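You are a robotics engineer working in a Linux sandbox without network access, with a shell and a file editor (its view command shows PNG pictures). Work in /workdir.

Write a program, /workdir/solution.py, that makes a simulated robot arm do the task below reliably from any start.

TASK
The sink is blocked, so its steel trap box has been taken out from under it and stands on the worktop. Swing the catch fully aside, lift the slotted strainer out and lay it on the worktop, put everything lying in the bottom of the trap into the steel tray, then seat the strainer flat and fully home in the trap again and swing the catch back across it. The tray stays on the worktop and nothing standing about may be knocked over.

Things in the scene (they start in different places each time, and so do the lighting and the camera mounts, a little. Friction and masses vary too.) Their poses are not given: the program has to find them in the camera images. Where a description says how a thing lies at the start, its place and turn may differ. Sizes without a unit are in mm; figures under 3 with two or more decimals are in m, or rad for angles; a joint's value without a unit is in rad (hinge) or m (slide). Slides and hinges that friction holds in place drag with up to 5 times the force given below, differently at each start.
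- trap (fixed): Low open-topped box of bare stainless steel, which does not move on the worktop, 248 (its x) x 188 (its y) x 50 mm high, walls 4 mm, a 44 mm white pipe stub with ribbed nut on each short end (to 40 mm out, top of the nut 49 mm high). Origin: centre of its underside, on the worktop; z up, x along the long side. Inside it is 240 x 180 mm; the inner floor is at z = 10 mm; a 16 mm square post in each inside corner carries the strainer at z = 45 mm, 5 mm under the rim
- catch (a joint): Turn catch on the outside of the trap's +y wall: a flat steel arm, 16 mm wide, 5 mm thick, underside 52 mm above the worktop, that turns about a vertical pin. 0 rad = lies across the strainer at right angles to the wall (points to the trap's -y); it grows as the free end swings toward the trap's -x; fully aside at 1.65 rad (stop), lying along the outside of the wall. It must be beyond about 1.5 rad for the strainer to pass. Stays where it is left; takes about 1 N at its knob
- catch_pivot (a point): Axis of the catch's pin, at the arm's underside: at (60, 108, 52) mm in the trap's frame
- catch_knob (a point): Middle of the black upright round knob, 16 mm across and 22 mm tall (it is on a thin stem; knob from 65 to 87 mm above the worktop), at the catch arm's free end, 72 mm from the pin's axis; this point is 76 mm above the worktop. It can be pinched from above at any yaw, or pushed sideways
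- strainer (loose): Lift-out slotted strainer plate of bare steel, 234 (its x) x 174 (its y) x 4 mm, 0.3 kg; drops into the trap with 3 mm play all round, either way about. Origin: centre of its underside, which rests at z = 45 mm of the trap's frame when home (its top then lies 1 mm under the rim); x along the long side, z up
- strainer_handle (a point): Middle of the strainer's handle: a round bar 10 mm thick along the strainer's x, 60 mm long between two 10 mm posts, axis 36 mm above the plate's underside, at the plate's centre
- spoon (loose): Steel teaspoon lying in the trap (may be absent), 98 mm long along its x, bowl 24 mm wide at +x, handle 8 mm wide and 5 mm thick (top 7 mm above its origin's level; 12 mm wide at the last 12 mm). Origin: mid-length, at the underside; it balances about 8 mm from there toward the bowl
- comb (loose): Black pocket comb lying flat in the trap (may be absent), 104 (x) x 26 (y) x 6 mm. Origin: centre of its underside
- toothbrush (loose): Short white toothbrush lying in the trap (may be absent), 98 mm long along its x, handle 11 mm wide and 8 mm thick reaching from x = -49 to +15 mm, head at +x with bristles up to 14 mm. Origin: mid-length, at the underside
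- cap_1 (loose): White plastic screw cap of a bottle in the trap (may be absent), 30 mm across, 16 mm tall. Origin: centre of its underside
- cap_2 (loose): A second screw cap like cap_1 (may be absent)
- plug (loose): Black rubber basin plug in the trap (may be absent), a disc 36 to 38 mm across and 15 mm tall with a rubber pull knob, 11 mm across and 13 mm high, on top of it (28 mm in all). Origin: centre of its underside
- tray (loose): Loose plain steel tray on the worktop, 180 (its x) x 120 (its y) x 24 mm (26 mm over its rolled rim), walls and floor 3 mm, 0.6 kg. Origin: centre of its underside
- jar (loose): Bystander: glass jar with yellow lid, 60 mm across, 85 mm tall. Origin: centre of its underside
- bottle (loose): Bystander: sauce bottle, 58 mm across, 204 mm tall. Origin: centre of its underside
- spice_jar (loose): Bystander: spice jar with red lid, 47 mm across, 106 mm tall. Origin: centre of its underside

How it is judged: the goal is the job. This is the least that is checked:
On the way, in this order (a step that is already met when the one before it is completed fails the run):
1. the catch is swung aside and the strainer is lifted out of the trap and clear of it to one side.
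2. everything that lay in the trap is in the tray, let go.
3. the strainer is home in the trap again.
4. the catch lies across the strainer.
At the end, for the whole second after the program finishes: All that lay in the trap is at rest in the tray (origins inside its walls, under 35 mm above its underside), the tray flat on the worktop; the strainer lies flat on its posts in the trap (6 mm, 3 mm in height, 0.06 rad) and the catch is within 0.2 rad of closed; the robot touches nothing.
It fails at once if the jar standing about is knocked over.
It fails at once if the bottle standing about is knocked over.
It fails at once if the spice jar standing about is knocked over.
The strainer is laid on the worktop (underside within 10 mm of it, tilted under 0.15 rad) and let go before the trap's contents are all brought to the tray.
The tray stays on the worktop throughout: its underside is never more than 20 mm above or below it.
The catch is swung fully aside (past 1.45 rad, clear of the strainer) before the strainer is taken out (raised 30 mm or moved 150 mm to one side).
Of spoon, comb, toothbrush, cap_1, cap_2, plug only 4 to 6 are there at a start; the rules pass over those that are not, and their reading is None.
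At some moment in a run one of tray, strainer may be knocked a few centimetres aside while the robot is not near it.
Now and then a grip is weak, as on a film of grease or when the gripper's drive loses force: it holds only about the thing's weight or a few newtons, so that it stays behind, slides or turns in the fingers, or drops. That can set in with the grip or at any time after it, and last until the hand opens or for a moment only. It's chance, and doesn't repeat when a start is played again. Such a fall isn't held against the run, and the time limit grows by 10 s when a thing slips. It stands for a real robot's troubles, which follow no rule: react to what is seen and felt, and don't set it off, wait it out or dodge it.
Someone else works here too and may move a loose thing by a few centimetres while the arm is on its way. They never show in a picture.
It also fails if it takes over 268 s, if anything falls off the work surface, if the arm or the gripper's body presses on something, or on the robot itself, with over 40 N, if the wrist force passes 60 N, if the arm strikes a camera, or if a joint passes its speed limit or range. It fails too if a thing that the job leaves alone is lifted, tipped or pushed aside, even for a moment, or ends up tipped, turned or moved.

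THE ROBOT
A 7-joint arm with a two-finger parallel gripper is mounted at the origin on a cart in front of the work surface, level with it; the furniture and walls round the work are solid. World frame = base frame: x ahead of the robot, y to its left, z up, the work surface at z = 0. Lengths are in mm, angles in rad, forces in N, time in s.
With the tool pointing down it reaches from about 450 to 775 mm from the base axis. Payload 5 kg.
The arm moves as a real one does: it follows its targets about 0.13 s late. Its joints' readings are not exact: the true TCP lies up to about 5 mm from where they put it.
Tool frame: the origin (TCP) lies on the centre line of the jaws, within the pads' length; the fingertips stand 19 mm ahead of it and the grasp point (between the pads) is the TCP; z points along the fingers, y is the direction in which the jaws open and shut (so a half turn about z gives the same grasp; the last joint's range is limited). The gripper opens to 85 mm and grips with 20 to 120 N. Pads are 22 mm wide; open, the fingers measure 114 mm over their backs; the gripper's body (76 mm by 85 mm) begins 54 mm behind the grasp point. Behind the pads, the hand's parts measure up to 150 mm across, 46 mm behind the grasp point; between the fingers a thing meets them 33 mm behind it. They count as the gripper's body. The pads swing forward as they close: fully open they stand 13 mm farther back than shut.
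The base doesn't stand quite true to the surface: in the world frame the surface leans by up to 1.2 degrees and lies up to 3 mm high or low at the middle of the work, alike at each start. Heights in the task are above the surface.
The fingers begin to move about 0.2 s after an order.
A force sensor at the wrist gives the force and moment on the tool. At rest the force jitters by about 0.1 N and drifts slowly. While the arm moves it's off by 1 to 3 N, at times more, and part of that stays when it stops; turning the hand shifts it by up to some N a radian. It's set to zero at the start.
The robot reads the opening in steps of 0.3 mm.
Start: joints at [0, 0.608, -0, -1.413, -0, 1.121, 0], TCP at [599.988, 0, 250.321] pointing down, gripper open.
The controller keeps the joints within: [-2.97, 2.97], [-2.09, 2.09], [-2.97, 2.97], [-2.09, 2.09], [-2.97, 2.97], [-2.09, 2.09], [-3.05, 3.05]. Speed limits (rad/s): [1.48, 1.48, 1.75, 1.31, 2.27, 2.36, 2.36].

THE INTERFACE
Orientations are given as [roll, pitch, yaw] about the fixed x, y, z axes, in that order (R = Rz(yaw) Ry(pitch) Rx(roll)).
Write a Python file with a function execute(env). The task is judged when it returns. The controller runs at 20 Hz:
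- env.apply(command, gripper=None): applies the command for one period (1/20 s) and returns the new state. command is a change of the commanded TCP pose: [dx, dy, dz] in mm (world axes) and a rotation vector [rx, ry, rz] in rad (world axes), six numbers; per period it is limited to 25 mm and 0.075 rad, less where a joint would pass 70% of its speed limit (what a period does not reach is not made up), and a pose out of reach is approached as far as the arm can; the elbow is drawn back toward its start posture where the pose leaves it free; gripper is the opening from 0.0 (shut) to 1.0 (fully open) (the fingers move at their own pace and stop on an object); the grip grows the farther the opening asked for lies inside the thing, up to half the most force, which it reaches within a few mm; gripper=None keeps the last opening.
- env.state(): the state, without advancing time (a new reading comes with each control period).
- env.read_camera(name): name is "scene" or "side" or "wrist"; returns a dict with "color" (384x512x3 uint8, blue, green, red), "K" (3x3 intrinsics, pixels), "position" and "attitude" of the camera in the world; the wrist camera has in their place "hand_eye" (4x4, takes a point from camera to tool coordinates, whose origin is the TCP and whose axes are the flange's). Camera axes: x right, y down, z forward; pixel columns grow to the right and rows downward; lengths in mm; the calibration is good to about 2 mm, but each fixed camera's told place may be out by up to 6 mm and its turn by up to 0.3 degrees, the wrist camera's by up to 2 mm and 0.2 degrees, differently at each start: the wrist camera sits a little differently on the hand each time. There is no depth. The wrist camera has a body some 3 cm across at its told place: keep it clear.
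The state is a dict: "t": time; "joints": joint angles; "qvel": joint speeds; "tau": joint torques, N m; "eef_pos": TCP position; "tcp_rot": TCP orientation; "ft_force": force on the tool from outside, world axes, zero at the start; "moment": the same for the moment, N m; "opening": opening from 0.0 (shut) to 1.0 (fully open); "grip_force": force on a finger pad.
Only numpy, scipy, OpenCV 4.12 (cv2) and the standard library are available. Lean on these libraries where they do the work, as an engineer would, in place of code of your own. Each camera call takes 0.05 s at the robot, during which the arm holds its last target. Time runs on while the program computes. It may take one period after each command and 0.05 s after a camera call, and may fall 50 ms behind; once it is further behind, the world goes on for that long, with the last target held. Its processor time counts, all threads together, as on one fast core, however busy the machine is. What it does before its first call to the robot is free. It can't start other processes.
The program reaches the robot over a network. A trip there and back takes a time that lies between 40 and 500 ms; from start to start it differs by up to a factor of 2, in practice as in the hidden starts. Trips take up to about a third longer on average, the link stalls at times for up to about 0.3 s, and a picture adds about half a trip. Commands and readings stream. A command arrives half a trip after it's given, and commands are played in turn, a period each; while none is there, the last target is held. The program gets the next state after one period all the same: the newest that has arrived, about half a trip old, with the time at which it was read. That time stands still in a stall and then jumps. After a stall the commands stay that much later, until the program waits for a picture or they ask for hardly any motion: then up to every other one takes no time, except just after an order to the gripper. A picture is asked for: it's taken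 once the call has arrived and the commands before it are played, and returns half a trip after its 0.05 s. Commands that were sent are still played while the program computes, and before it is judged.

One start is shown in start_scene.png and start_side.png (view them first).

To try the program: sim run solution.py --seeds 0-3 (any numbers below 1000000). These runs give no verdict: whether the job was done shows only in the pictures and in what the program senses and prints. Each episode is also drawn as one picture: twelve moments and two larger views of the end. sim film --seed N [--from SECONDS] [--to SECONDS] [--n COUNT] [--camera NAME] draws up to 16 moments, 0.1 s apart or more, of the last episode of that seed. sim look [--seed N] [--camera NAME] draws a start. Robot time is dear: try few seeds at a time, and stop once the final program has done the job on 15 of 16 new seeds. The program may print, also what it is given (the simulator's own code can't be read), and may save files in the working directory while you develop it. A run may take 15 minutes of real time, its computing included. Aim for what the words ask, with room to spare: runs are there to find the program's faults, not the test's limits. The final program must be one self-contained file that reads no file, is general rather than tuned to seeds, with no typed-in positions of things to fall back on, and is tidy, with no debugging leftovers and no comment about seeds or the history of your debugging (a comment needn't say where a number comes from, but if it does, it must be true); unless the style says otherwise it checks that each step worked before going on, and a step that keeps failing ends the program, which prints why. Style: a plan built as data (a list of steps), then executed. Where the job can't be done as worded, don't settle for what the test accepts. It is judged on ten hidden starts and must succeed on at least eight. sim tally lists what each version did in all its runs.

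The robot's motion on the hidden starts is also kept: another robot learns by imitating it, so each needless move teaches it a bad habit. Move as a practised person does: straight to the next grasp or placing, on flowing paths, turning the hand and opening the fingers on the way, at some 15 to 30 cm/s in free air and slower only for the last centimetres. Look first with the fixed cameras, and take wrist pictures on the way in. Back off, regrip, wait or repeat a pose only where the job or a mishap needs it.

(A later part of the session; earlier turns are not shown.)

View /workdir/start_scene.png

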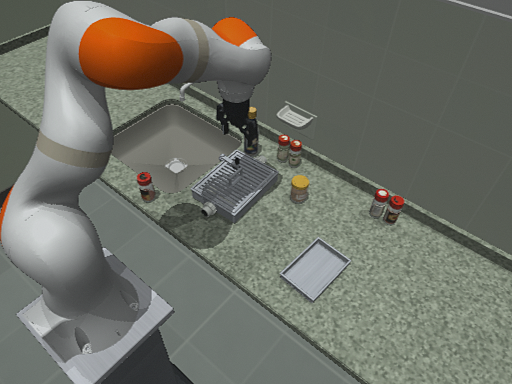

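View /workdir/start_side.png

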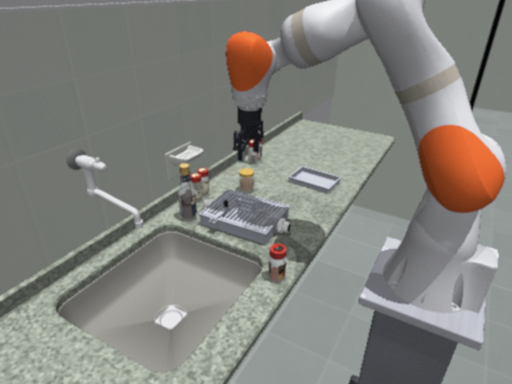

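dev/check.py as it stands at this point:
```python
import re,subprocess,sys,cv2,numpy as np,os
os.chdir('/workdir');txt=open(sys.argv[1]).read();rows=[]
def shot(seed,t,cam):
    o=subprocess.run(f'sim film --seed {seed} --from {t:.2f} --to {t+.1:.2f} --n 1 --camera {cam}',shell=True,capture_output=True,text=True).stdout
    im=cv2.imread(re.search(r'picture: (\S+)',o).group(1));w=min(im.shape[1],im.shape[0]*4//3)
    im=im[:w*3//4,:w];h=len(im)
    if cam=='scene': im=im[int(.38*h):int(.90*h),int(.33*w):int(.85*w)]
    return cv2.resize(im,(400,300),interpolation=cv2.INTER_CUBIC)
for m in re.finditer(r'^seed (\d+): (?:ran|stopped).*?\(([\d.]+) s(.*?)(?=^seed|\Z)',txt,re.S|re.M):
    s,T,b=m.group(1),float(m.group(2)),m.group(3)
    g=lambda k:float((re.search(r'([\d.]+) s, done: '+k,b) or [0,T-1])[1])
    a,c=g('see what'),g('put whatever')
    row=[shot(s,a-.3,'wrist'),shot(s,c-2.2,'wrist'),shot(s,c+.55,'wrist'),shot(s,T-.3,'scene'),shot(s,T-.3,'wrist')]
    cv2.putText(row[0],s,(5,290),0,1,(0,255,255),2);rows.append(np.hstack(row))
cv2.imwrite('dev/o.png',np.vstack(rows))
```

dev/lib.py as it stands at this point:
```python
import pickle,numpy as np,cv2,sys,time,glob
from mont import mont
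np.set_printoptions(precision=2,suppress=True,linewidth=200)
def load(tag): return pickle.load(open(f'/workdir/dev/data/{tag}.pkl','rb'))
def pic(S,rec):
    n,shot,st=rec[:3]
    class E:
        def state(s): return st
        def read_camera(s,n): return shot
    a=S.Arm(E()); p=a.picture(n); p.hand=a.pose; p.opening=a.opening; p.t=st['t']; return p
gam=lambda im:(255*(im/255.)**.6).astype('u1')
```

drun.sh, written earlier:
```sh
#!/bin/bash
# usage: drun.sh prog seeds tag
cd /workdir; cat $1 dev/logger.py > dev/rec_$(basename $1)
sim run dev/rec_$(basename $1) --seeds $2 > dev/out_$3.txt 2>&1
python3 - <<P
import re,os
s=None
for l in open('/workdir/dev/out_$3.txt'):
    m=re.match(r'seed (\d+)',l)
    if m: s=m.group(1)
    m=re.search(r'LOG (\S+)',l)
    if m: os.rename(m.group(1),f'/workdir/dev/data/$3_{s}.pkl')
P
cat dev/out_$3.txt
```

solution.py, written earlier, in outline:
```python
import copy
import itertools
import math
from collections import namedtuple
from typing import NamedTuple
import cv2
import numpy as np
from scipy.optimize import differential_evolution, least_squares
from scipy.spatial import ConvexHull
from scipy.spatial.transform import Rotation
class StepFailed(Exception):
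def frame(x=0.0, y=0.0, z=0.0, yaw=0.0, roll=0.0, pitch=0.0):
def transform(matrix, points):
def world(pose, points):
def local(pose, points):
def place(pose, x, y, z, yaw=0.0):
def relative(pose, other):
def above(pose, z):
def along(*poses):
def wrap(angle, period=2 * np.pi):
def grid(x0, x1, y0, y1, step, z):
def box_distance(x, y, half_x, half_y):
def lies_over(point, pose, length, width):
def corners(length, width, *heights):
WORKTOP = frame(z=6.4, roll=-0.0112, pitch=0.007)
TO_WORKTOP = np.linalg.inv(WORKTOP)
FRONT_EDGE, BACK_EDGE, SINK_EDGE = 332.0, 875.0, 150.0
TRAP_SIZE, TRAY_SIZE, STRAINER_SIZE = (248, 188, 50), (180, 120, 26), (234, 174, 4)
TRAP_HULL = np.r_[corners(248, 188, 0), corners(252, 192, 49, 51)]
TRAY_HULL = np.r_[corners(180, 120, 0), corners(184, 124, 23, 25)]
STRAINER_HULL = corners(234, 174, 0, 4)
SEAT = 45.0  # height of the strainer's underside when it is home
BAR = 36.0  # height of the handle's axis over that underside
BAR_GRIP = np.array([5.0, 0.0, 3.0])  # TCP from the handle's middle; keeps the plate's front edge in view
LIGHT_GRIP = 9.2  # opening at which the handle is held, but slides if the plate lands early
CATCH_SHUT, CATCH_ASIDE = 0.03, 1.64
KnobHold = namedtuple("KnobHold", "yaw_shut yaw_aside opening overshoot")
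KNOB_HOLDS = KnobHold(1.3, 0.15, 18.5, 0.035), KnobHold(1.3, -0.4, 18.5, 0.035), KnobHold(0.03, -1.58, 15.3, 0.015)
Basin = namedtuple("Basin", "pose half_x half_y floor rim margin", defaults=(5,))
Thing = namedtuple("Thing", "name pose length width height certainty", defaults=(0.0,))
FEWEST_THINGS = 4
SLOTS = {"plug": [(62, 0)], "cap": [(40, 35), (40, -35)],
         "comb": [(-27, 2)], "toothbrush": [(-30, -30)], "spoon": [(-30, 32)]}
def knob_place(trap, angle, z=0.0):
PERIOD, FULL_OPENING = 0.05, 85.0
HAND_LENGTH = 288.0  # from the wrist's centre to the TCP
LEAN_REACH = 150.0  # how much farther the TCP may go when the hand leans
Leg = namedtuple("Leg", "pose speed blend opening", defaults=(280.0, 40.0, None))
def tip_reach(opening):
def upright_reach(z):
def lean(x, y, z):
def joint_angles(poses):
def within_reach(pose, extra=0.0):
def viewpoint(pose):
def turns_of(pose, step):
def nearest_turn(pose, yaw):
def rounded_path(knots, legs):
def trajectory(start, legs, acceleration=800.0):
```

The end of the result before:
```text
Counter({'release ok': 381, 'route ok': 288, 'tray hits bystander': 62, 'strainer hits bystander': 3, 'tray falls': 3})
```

```bash
cd /workdir; md5sum solution.py; F='done: (put|find|see|swing the catch as|lay|seat)|printed|drawn'; sim run solution.py --seeds 224-227 > dev/z1.txt 2>&1; grep -vE "$F" dev/z1.txt; python3 dev/check.py dev/z1.txt
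```

View /workdir/dev/o.png

```text
a07855e208f5588335ded1366f471d46  solution.py
seed 224: ran (56.81 s, 1.3 s of it while the program computed)
  peaks (forces smoothed over 0.04 s; joint_speed as a share of its limit): {'wrist_N': 21.62, 'joint_speed': 0.55}; upsets: ['tray knocked at 11.7 s']
    23.5 s, put any cap in the tray: the cap stayed behind
    55.5 s, done: swing the catch back across
seed 225: ran (60.7 s, 0.68 s of it while the program computed)
  peaks (forces smoothed over 0.04 s; joint_speed as a share of its limit): {'wrist_N': 19.21, 'joint_speed': 0.56}; upsets: ['tray was moved 20 mm at 8.1 s', 'strainer knocked at 12.8 s']
    59.4 s, done: swing the catch back across
seed 226: ran (62.04 s, 0.44 s of it while the program computed)
  peaks (forces smoothed over 0.04 s; joint_speed as a share of its limit): {'wrist_N': 18.27, 'joint_speed': 0.56}; upsets: ['tray was moved 32 mm at 8.0 s', 'strainer knocked at 26.7 s']
    60.7 s, done: swing the catch back across
seed 227: ran (56.69 s, 1.38 s of it while the program computed)
  peaks (forces smoothed over 0.04 s; joint_speed as a share of its limit): {'wrist_N': 15.4, 'joint_speed': 0.6}; upsets: ['tray was moved 24 mm at 7.6 s', 'strainer knocked at 28.4 s']
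    55.4 s, done: swing the catch back across
4 run
```

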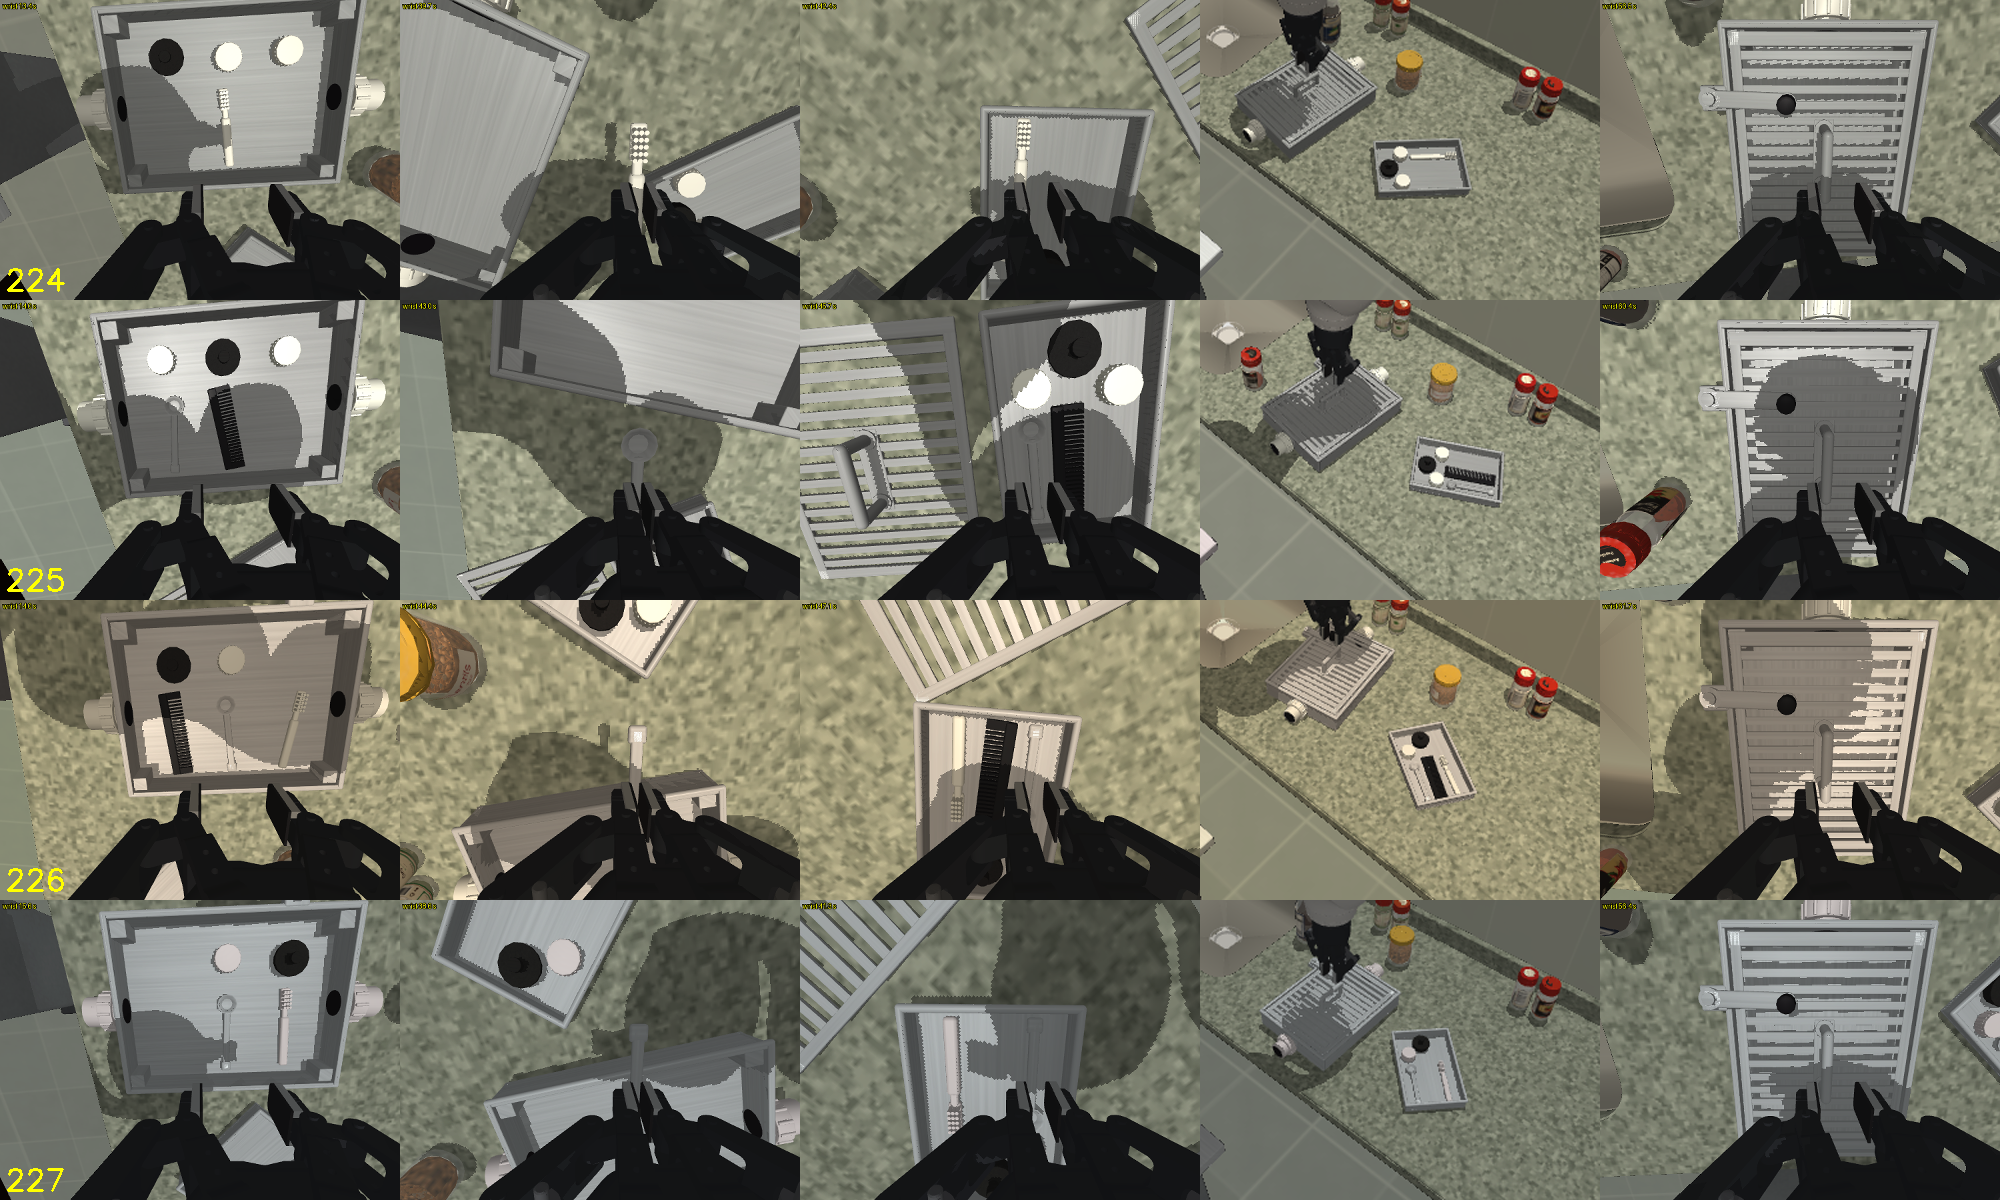

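```bash
cd /workdir; F='done: (put|find|see|swing the catch as|lay|seat)|printed|drawn'; sim run solution.py --seeds 228-231 > dev/z2.txt 2>&1; grep -vE "$F" dev/z2.txt; python3 dev/check.py dev/z2.txt
```

View /workdir/dev/o.png

```text
seed 228: ran (58.29 s, 0.4 s of it while the program computed)
  peaks (forces smoothed over 0.04 s; joint_speed as a share of its limit): {'wrist_N': 20.19, 'joint_speed': 0.54}
    57.0 s, done: swing the catch back across
seed 229: ran (67.25 s, 0.9 s of it while the program computed)
  peaks (forces smoothed over 0.04 s; joint_speed as a share of its limit): {'wrist_N': 16.52, 'joint_speed': 0.56}; upsets: ['strainer knocked at 47.2 s']
    7.7 s, lay the strainer on the worktop: the strainer did not come along in the fingers
    65.9 s, done: swing the catch back across
seed 230: ran (61.7 s, 0.47 s of it while the program computed)
  peaks (forces smoothed over 0.04 s; joint_speed as a share of its limit): {'wrist_N': 19.37, 'joint_speed': 0.58}
    60.4 s, done: swing the catch back across
seed 231: ran (61.18 s, 0.41 s of it while the program computed)
  peaks (forces smoothed over 0.04 s; joint_speed as a share of its limit): {'wrist_N': 15.09, 'joint_speed': 0.57}; upsets: ['tray was moved 26 mm at 6.0 s', 'strainer knocked at 30.6 s']
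    59.9 s, done: swing the catch back across
4 run
```

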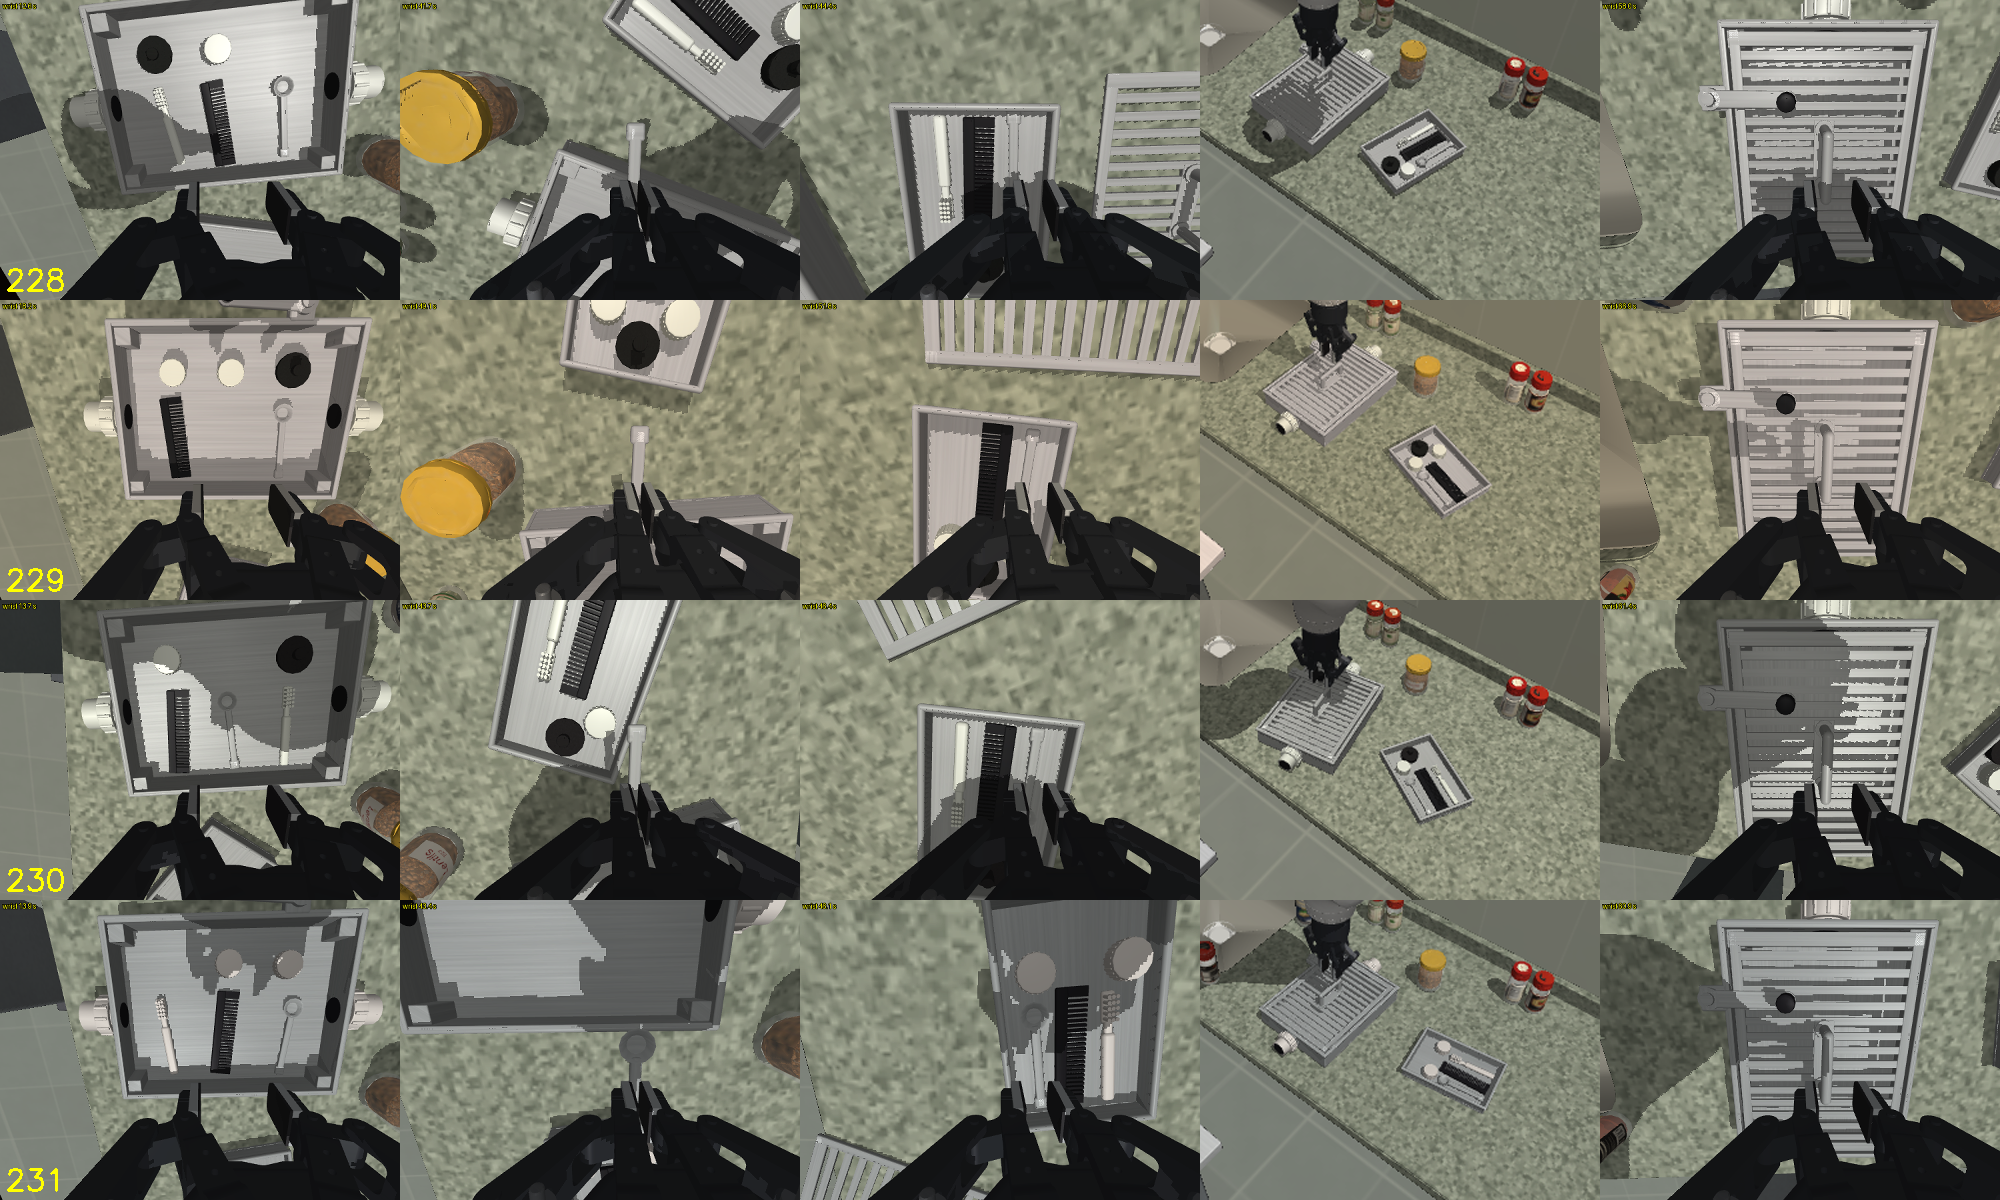

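```bash
cd /workdir; F='done: (put|find|see|swing the catch as|lay|seat)|printed|drawn'; sim run solution.py --seeds 232-235 > dev/z3.txt 2>&1; grep -vE "$F" dev/z3.txt; python3 dev/check.py dev/z3.txt
```

View /workdir/dev/o.png

```text
seed 232: ran (58.41 s, 1.1 s of it while the program computed)
  peaks (forces smoothed over 0.04 s; joint_speed as a share of its limit): {'wrist_N': 18.24, 'joint_speed': 0.57}; upsets: ['tray knocked at 41.7 s']
    41.1 s, put any toothbrush in the tray: the toothbrush is not where it was seen
    57.1 s, done: swing the catch back across
seed 233: ran (70.71 s, 0.57 s of it while the program computed)
  peaks (forces smoothed over 0.04 s; joint_speed as a share of its limit): {'wrist_N': 15.69, 'joint_speed': 0.56}; upsets: ['tray knocked at 42.4 s']
    69.4 s, done: swing the catch back across
seed 234: ran (57.9 s, 1.03 s of it while the program computed)
  peaks (forces smoothed over 0.04 s; joint_speed as a share of its limit): {'wrist_N': 21.65, 'joint_speed': 0.53}; upsets: ['strainer knocked at 32.0 s']
    35.9 s, put any spoon in the tray: the spoon is not where it was seen
    56.6 s, done: swing the catch back across
seed 235: ran (62.34 s, 0.41 s of it while the program computed)
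  peaks (forces smoothed over 0.04 s; joint_speed as a share of its limit): {'wrist_N': 15.0, 'joint_speed': 0.58}; upsets: ['tray was moved 34 mm at 7.7 s']
    61.0 s, done: swing the catch back across
4 run
```

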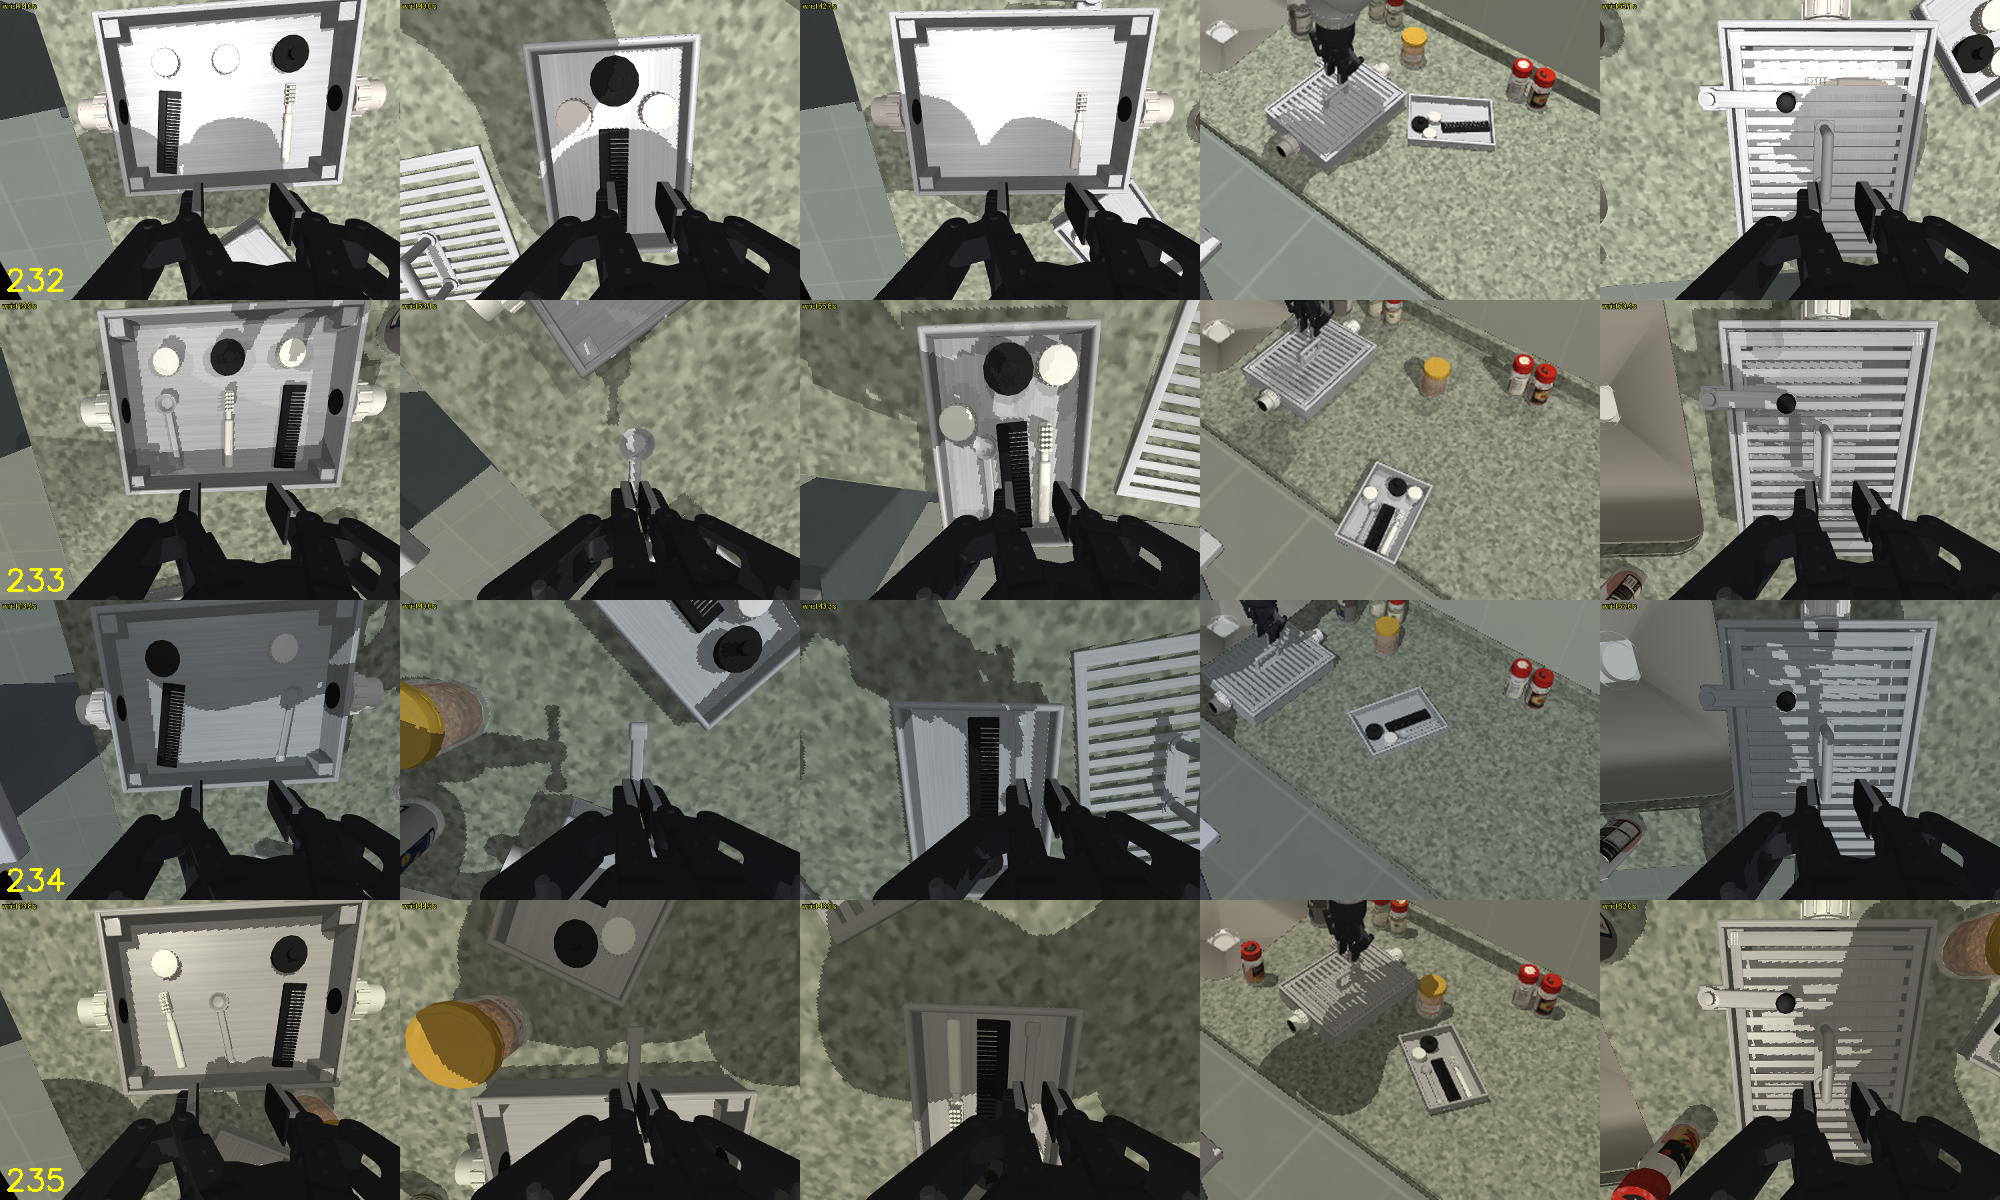

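```bash
cd /workdir; cp solution.py dev/solution_v30.py; cat > dev/t_see.py <<'E'

def _see(job):
    arm=job.arm
    print([(t.name,relative(job.trap,t.pose).round(2).tolist(),round(float(t.certainty),2)) for t in job.loose])
    for t in job.loose:
        if t.name in ('toothbrush','spoon'):
            for k in (0,1):
                hand=turns_of(t.pose,np.pi)[k%len(turns_of(t.pose,np.pi))]
                p=job.look_down(hand,88,26,t.width+16)
                for lee in (45,5):
                    f=find_thing(p,job.trap_basin(),t.name,job.others(t),t.pose,ease=1,leeway=lee)
                    print(t.name,k,lee,relative(job.trap,f.pose).round(2),round(float(f.certainty),2))
            job.look_down(np.r_[job.trap[:3],arm.pose[3]],165,35,46)
PLAN=PLAN[:4]+[Step("see",_see,tries=1)]
E
cat solution.py dev/t_see.py > dev/tw.py; dev/drun.sh dev/tw.py 232 v | grep -v done;  dev/drun.sh dev/tw.py 234 v | grep -v done
python3 - <<'E'
import sys; sys.path.insert(0,'/workdir/dev')
from lib import *
cv2.imwrite('/workdir/dev/o.png',np.vstack([np.hstack([r[1]['color'] for r in load(t)['pics'] if r[0]=='wrist'][-4:]) for t in ('v_232','v_234')]))
E
```

View /workdir/dev/o.png

```text
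seed 232: ran (22.77 s, 0.63 s of it while the program computed)
  peaks (forces smoothed over 0.04 s; joint_speed as a share of its limit): {'wrist_N': 7.35, 'joint_speed': 0.56}
  printed:
    [('comb', [-73.0, -31.0, 10.0, 1.43], 0.44), ('plug', [70.0, 51.0, 10.0, 0.0], 0.38), ('cap', [-2.0, 49.0, 10.0, 0.0], 0.07), ('toothbrush', [74.0, -52.0, 10.0, 4.73], 0.05), ('cap', [-65.0, 51.0, 10.0, 0.0], 0.01)]
    toothbrush 0 45 [ 70.   -51.    10.     4.65] 0.01
    toothbrush 0 5 [ 70.   -52.    10.     4.65] 0.01
    toothbrush 1 45 [ 72.   -53.    10.     4.72] -0.05
    toothbrush 1 5 [ 72.   -53.    10.     4.72] -0.05
    LOG /workdir/dev/data/r_10395.pkl
seed 232 drawn, picture: /workdir/pics/film_131_232.png
1 run
seed 234: ran (22.13 s, 0.47 s of it while the program computed)
  peaks (forces smoothed over 0.04 s; joint_speed as a share of its limit): {'wrist_N': 6.01, 'joint_speed': 0.52}
  printed:
    [('cap', [63.0, 54.0, 10.0, 0.0], 0.51), ('comb', [-68.0, -26.0, 10.0, 1.39], 0.42), ('plug', [-68.0, 52.0, 10.0, 0.0], 0.37), ('spoon', [74.0, -41.0, 10.0, 4.59], 0.21)]
    spoon 0 45 [ 70.   -44.    10.     4.57] -0.07
    spoon 0 5 [ 71.   -38.    10.     4.57] -0.09
    spoon 1 45 [ 73.   -40.    10.     4.62] 0.05
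    spoon 1 5 [ 73.   -40.    10.     4.62] 0.04
    LOG /workdir/dev/data/r_10423.pkl
seed 234 drawn, picture: /workdir/pics/film_132_234.png
1 run
```

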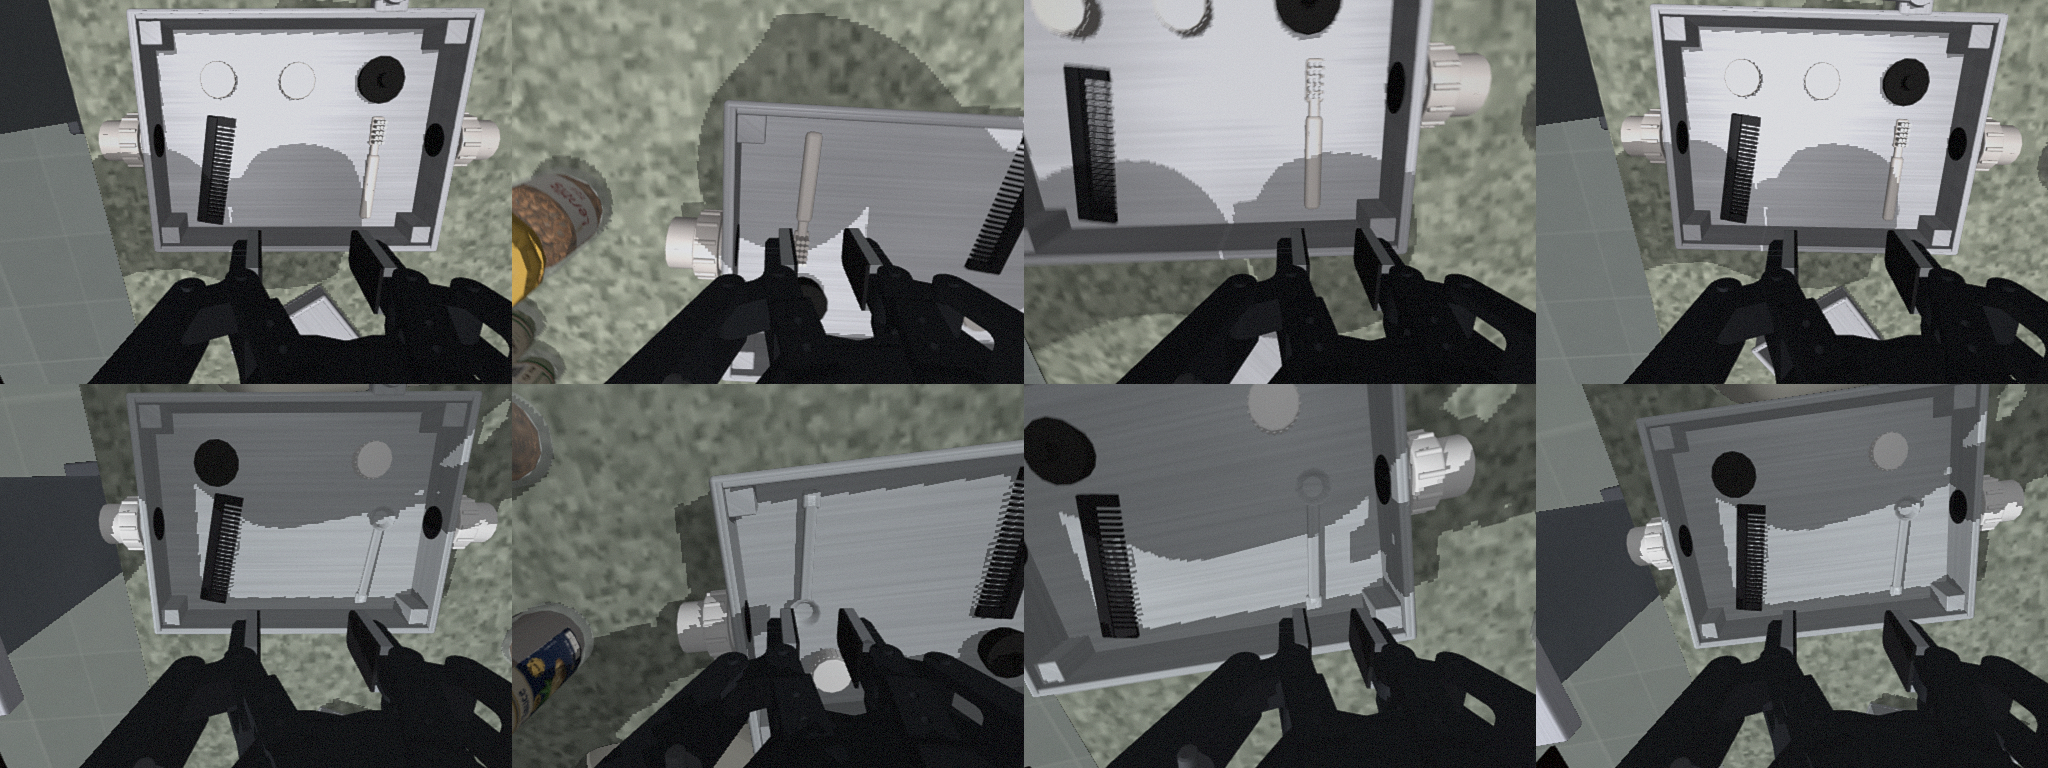

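```bash
cd /workdir/dev; cat > mkds2.py <<'E'
from lib import *
import io,contextlib,os
sys.path.insert(0,'/workdir');import solution as S
# survey and close pictures of the later recordings, with the things' places as first listed
def job(r):
    P={}
    for x in r['pics'][:3]: P[x[0]]=x
    class E:
        def state(s): return P['wrist'][2]
        def read_camera(s,n): return P[n][1]
    j=S.Job(E());j.survey();return j
D=load('ds'); have={d[0] for d in D}; print(sorted(have))
for tag in sys.argv[1:]:
    r=load(tag);j=job(r);T=None;grips=[]
    for (c0,g0,s0),(c,g,s) in zip(r['steps'],r['steps'][1:]):
        l=S.local(j.trap,s['eef_pos'])
        if g==0 and g0>0 and abs(l[0])<120 and abs(l[1])<90 and l[2]<60: grips.append((s['t'],l))
    for rec in r['pics']:
        if rec[0]!='wrist': continue
        l=S.local(j.trap,rec[2]['eef_pos'])
        if rec[2]['t']<9 or abs(l[0])>125 or abs(l[1])>100 or rec[2]['opening']<.2 or 140<l[2]<160 or l[2]>200: continue
        if tag.startswith('s_') and T is not None: break
        p=pic(S,rec);p.levels=j.levels['wrist']
        if T is None:
            for names in (("comb", "plug", "cap"), ("cap", "toothbrush", "spoon")): j.note_newcomers(p,names,0)
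            T=j.loose
            if tag=='v_232': T=[t if t.name!='toothbrush' else t._replace(pose=S.place(j.trap,72,-33,10,1.56)) for t in T]
            print(tag,[(t.name,S.relative(j.trap,t.pose)[[0,1,3]].round(1).tolist()) for t in T])
        gone=[t for t in T if any(tt<rec[2]['t'] and np.hypot(*(ll-S.local(j.trap,t.pose[:3]))[:2])<20 for tt,ll in grips)]
        if any(any(tt>rec[2]['t'] and np.hypot(*(ll-S.local(j.trap,t.pose[:3]))[:2])<30 for tt,ll in grips) for t in gone): continue
        D.append((tag,rec,j.trap,[tuple(t) for t in T if not any(t is g for g in gone)]))
pickle.dump(D,open('data/ds2.pkl','wb'));print(len(D))
E
python3 mkds2.py v_232 v_234 u_220 u_222 t_216 s_208 s_209 s_211 r_104 r_21 m_15 m_17 m_18 l_10 l_12 l_23 k_13 k_16
cat > tint.py <<'E'
from lib import *
sys.path.insert(0,'/workdir');import solution as S
D=load('ds2');ims=[];seen=set()
for tag,rec,trap,T in D:
    if not any(t[0]=='toothbrush' for t in T) or (tag in seen and tag!='v_232'): continue
    seen.add(tag);p=pic(S,rec)
    v=p.plan_view(p.color,S.place(trap,-120,-90,16),(240,180)).astype(np.float32)
    L=np.log(v+8);t=L[...,2]-L[...,0];t=cv2.GaussianBlur(t-np.median(t),(0,0),1.5)
    im=np.vstack([v.astype('u1'),cv2.cvtColor(np.clip(128+t*1200,0,255).astype('u1'),cv2.COLOR_GRAY2BGR)]);cv2.putText(im,tag,(5,15),0,.5,(0,255,255),1);ims.append(im)
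while len(ims)%11: ims.append(0*ims[0])
cv2.imwrite('o.png',np.vstack([np.hstack(ims[i:i+11]) for i in range(0,len(ims),11)]))
E
python3 tint.py
```

View /workdir/dev/o.png

```text
['a_22', 'b_0', 'b_1', 'b_2', 'b_4', 'b_5', 'b_6', 'b_7', 'c_3', 'ex3_1', 'ex3_11', 'ex3_14', 'ex3_19', 'ex3_22', 'ex3_7']
v_232 [('comb', [-74.0, -31.0, 1.4]), ('plug', [70.0, 51.0, 0.0]), ('cap', [-2.0, 51.0, 0.0]), ('toothbrush', [72.0, -33.0, 1.6]), ('cap', [-65.0, 51.0, 0.0])]
v_234 [('cap', [63.0, 55.0, 0.0]), ('comb', [-68.0, -26.0, 1.4]), ('plug', [-68.0, 52.0, 0.0]), ('spoon', [74.0, -38.0, 4.6])]
u_220 [('cap', [64.0, 46.0, 0.0]), ('plug', [-1.0, 48.0, 0.0]), ('comb', [-76.0, -33.0, 1.7]), ('cap', [-70.0, 50.0, 0.0]), ('spoon', [66.0, -35.0, 1.7]), ('toothbrush', [-3.0, -31.0, 1.6])]
u_222 [('comb', [-1.0, -31.0, 1.7]), ('cap', [6.0, 54.0, 0.0]), ('plug', [70.0, 50.0, 0.0]), ('toothbrush', [-67.0, -32.0, 1.7])]
t_216 [('cap', [66.0, 53.0, 0.0]), ('plug', [-70.0, 51.0, 0.0]), ('cap', [-5.0, 52.0, 0.0]), ('toothbrush', [0.0, -30.0, 1.5])]
s_208 [('cap', [68.0, 55.0, 0.0]), ('plug', [-64.0, 53.0, 0.0]), ('comb', [66.0, -33.0, 1.7]), ('cap', [2.0, 54.0, 0.0]), ('spoon', [-76.0, -34.0, 1.4])]
s_209 [('comb', [-4.0, -29.0, 1.7]), ('cap', [66.0, 55.0, 0.0]), ('plug', [-1.0, 54.0, 0.0]), ('spoon', [64.0, -36.0, 1.4]), ('cap', [-69.0, 49.0, 0.0]), ('toothbrush', [-74.0, -28.0, 1.4])]
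s_211 [('cap', [-3.0, 52.0, 0.0]), ('comb', [75.0, -27.0, 1.7]), ('cap', [-70.0, 50.0, 0.0]), ('toothbrush', [-70.0, -32.0, 1.4]), ('spoon', [1.0, -31.0, 1.6])]
r_104 [('cap', [-69.0, 50.0, 0.0]), ('plug', [-1.0, 48.0, 0.0]), ('comb', [67.0, -30.0, 1.5]), ('cap', [68.0, 52.0, 0.0]), ('spoon', [4.0, -39.0, 1.7])]
r_21 [('cap', [-67.0, 53.0, 0.0]), ('comb', [-5.0, -27.0, 1.5]), ('plug', [-1.0, 54.0, 0.0]), ('spoon', [67.0, -30.0, 1.8]), ('toothbrush', [-69.0, -31.0, 1.6])]
m_15 [('cap', [1.0, 48.0, 0.0]), ('plug', [-65.0, 48.0, 0.0]), ('comb', [66.0, -32.0, 1.5]), ('toothbrush', [-66.0, -32.0, 1.5])]
m_17 [('comb', [5.0, -27.0, 1.6]), ('cap', [-68.0, 54.0, 0.0]), ('plug', [69.0, 53.0, 0.0]), ('cap', [0.0, 53.0, 0.0])]
m_18 [('cap', [-65.0, 51.0, 0.0]), ('plug', [69.0, 50.0, 0.0]), ('toothbrush', [6.0, -31.0, 1.4]), ('spoon', [75.0, -33.0, 1.7])]
l_10 [('cap', [-1.0, 47.0, 0.0]), ('comb', [-65.0, -31.0, 1.4]), ('plug', [66.0, 46.0, 0.0]), ('cap', [-65.0, 48.0, 0.0]), ('toothbrush', [3.0, -32.0, 1.4])]
l_12 [('comb', [-67.0, -32.0, 1.6]), ('plug', [64.0, 54.0, 0.0]), ('cap', [1.0, 52.0, 0.0]), ('spoon', [-4.0, -35.0, 1.4]), ('cap', [-65.0, 53.0, 0.0])]
l_23 [('cap', [-2.0, 52.0, 0.0]), ('comb', [0.0, -32.0, 1.6]), ('plug', [70.0, 52.0, 0.0]), ('cap', [-65.0, 51.0, 0.0]), ('spoon', [73.0, -39.0, 1.4]), ('toothbrush', [-70.0, -32.0, 1.4])]
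k_13 [('comb', [-64.0, -30.0, 1.6]), ('plug', [63.0, 51.0, 0.0]), ('toothbrush', [66.0, -27.0, 1.5]), ('spoon', [-1.0, -31.0, 1.4])]
k_16 [('cap', [-68.0, 50.0, 0.0]), ('spoon', [-67.0, -38.0, 1.4]), ('cap', [-1.0, 52.0, 0.0]), ('toothbrush', [69.0, -35.0, 1.7])]
162
```

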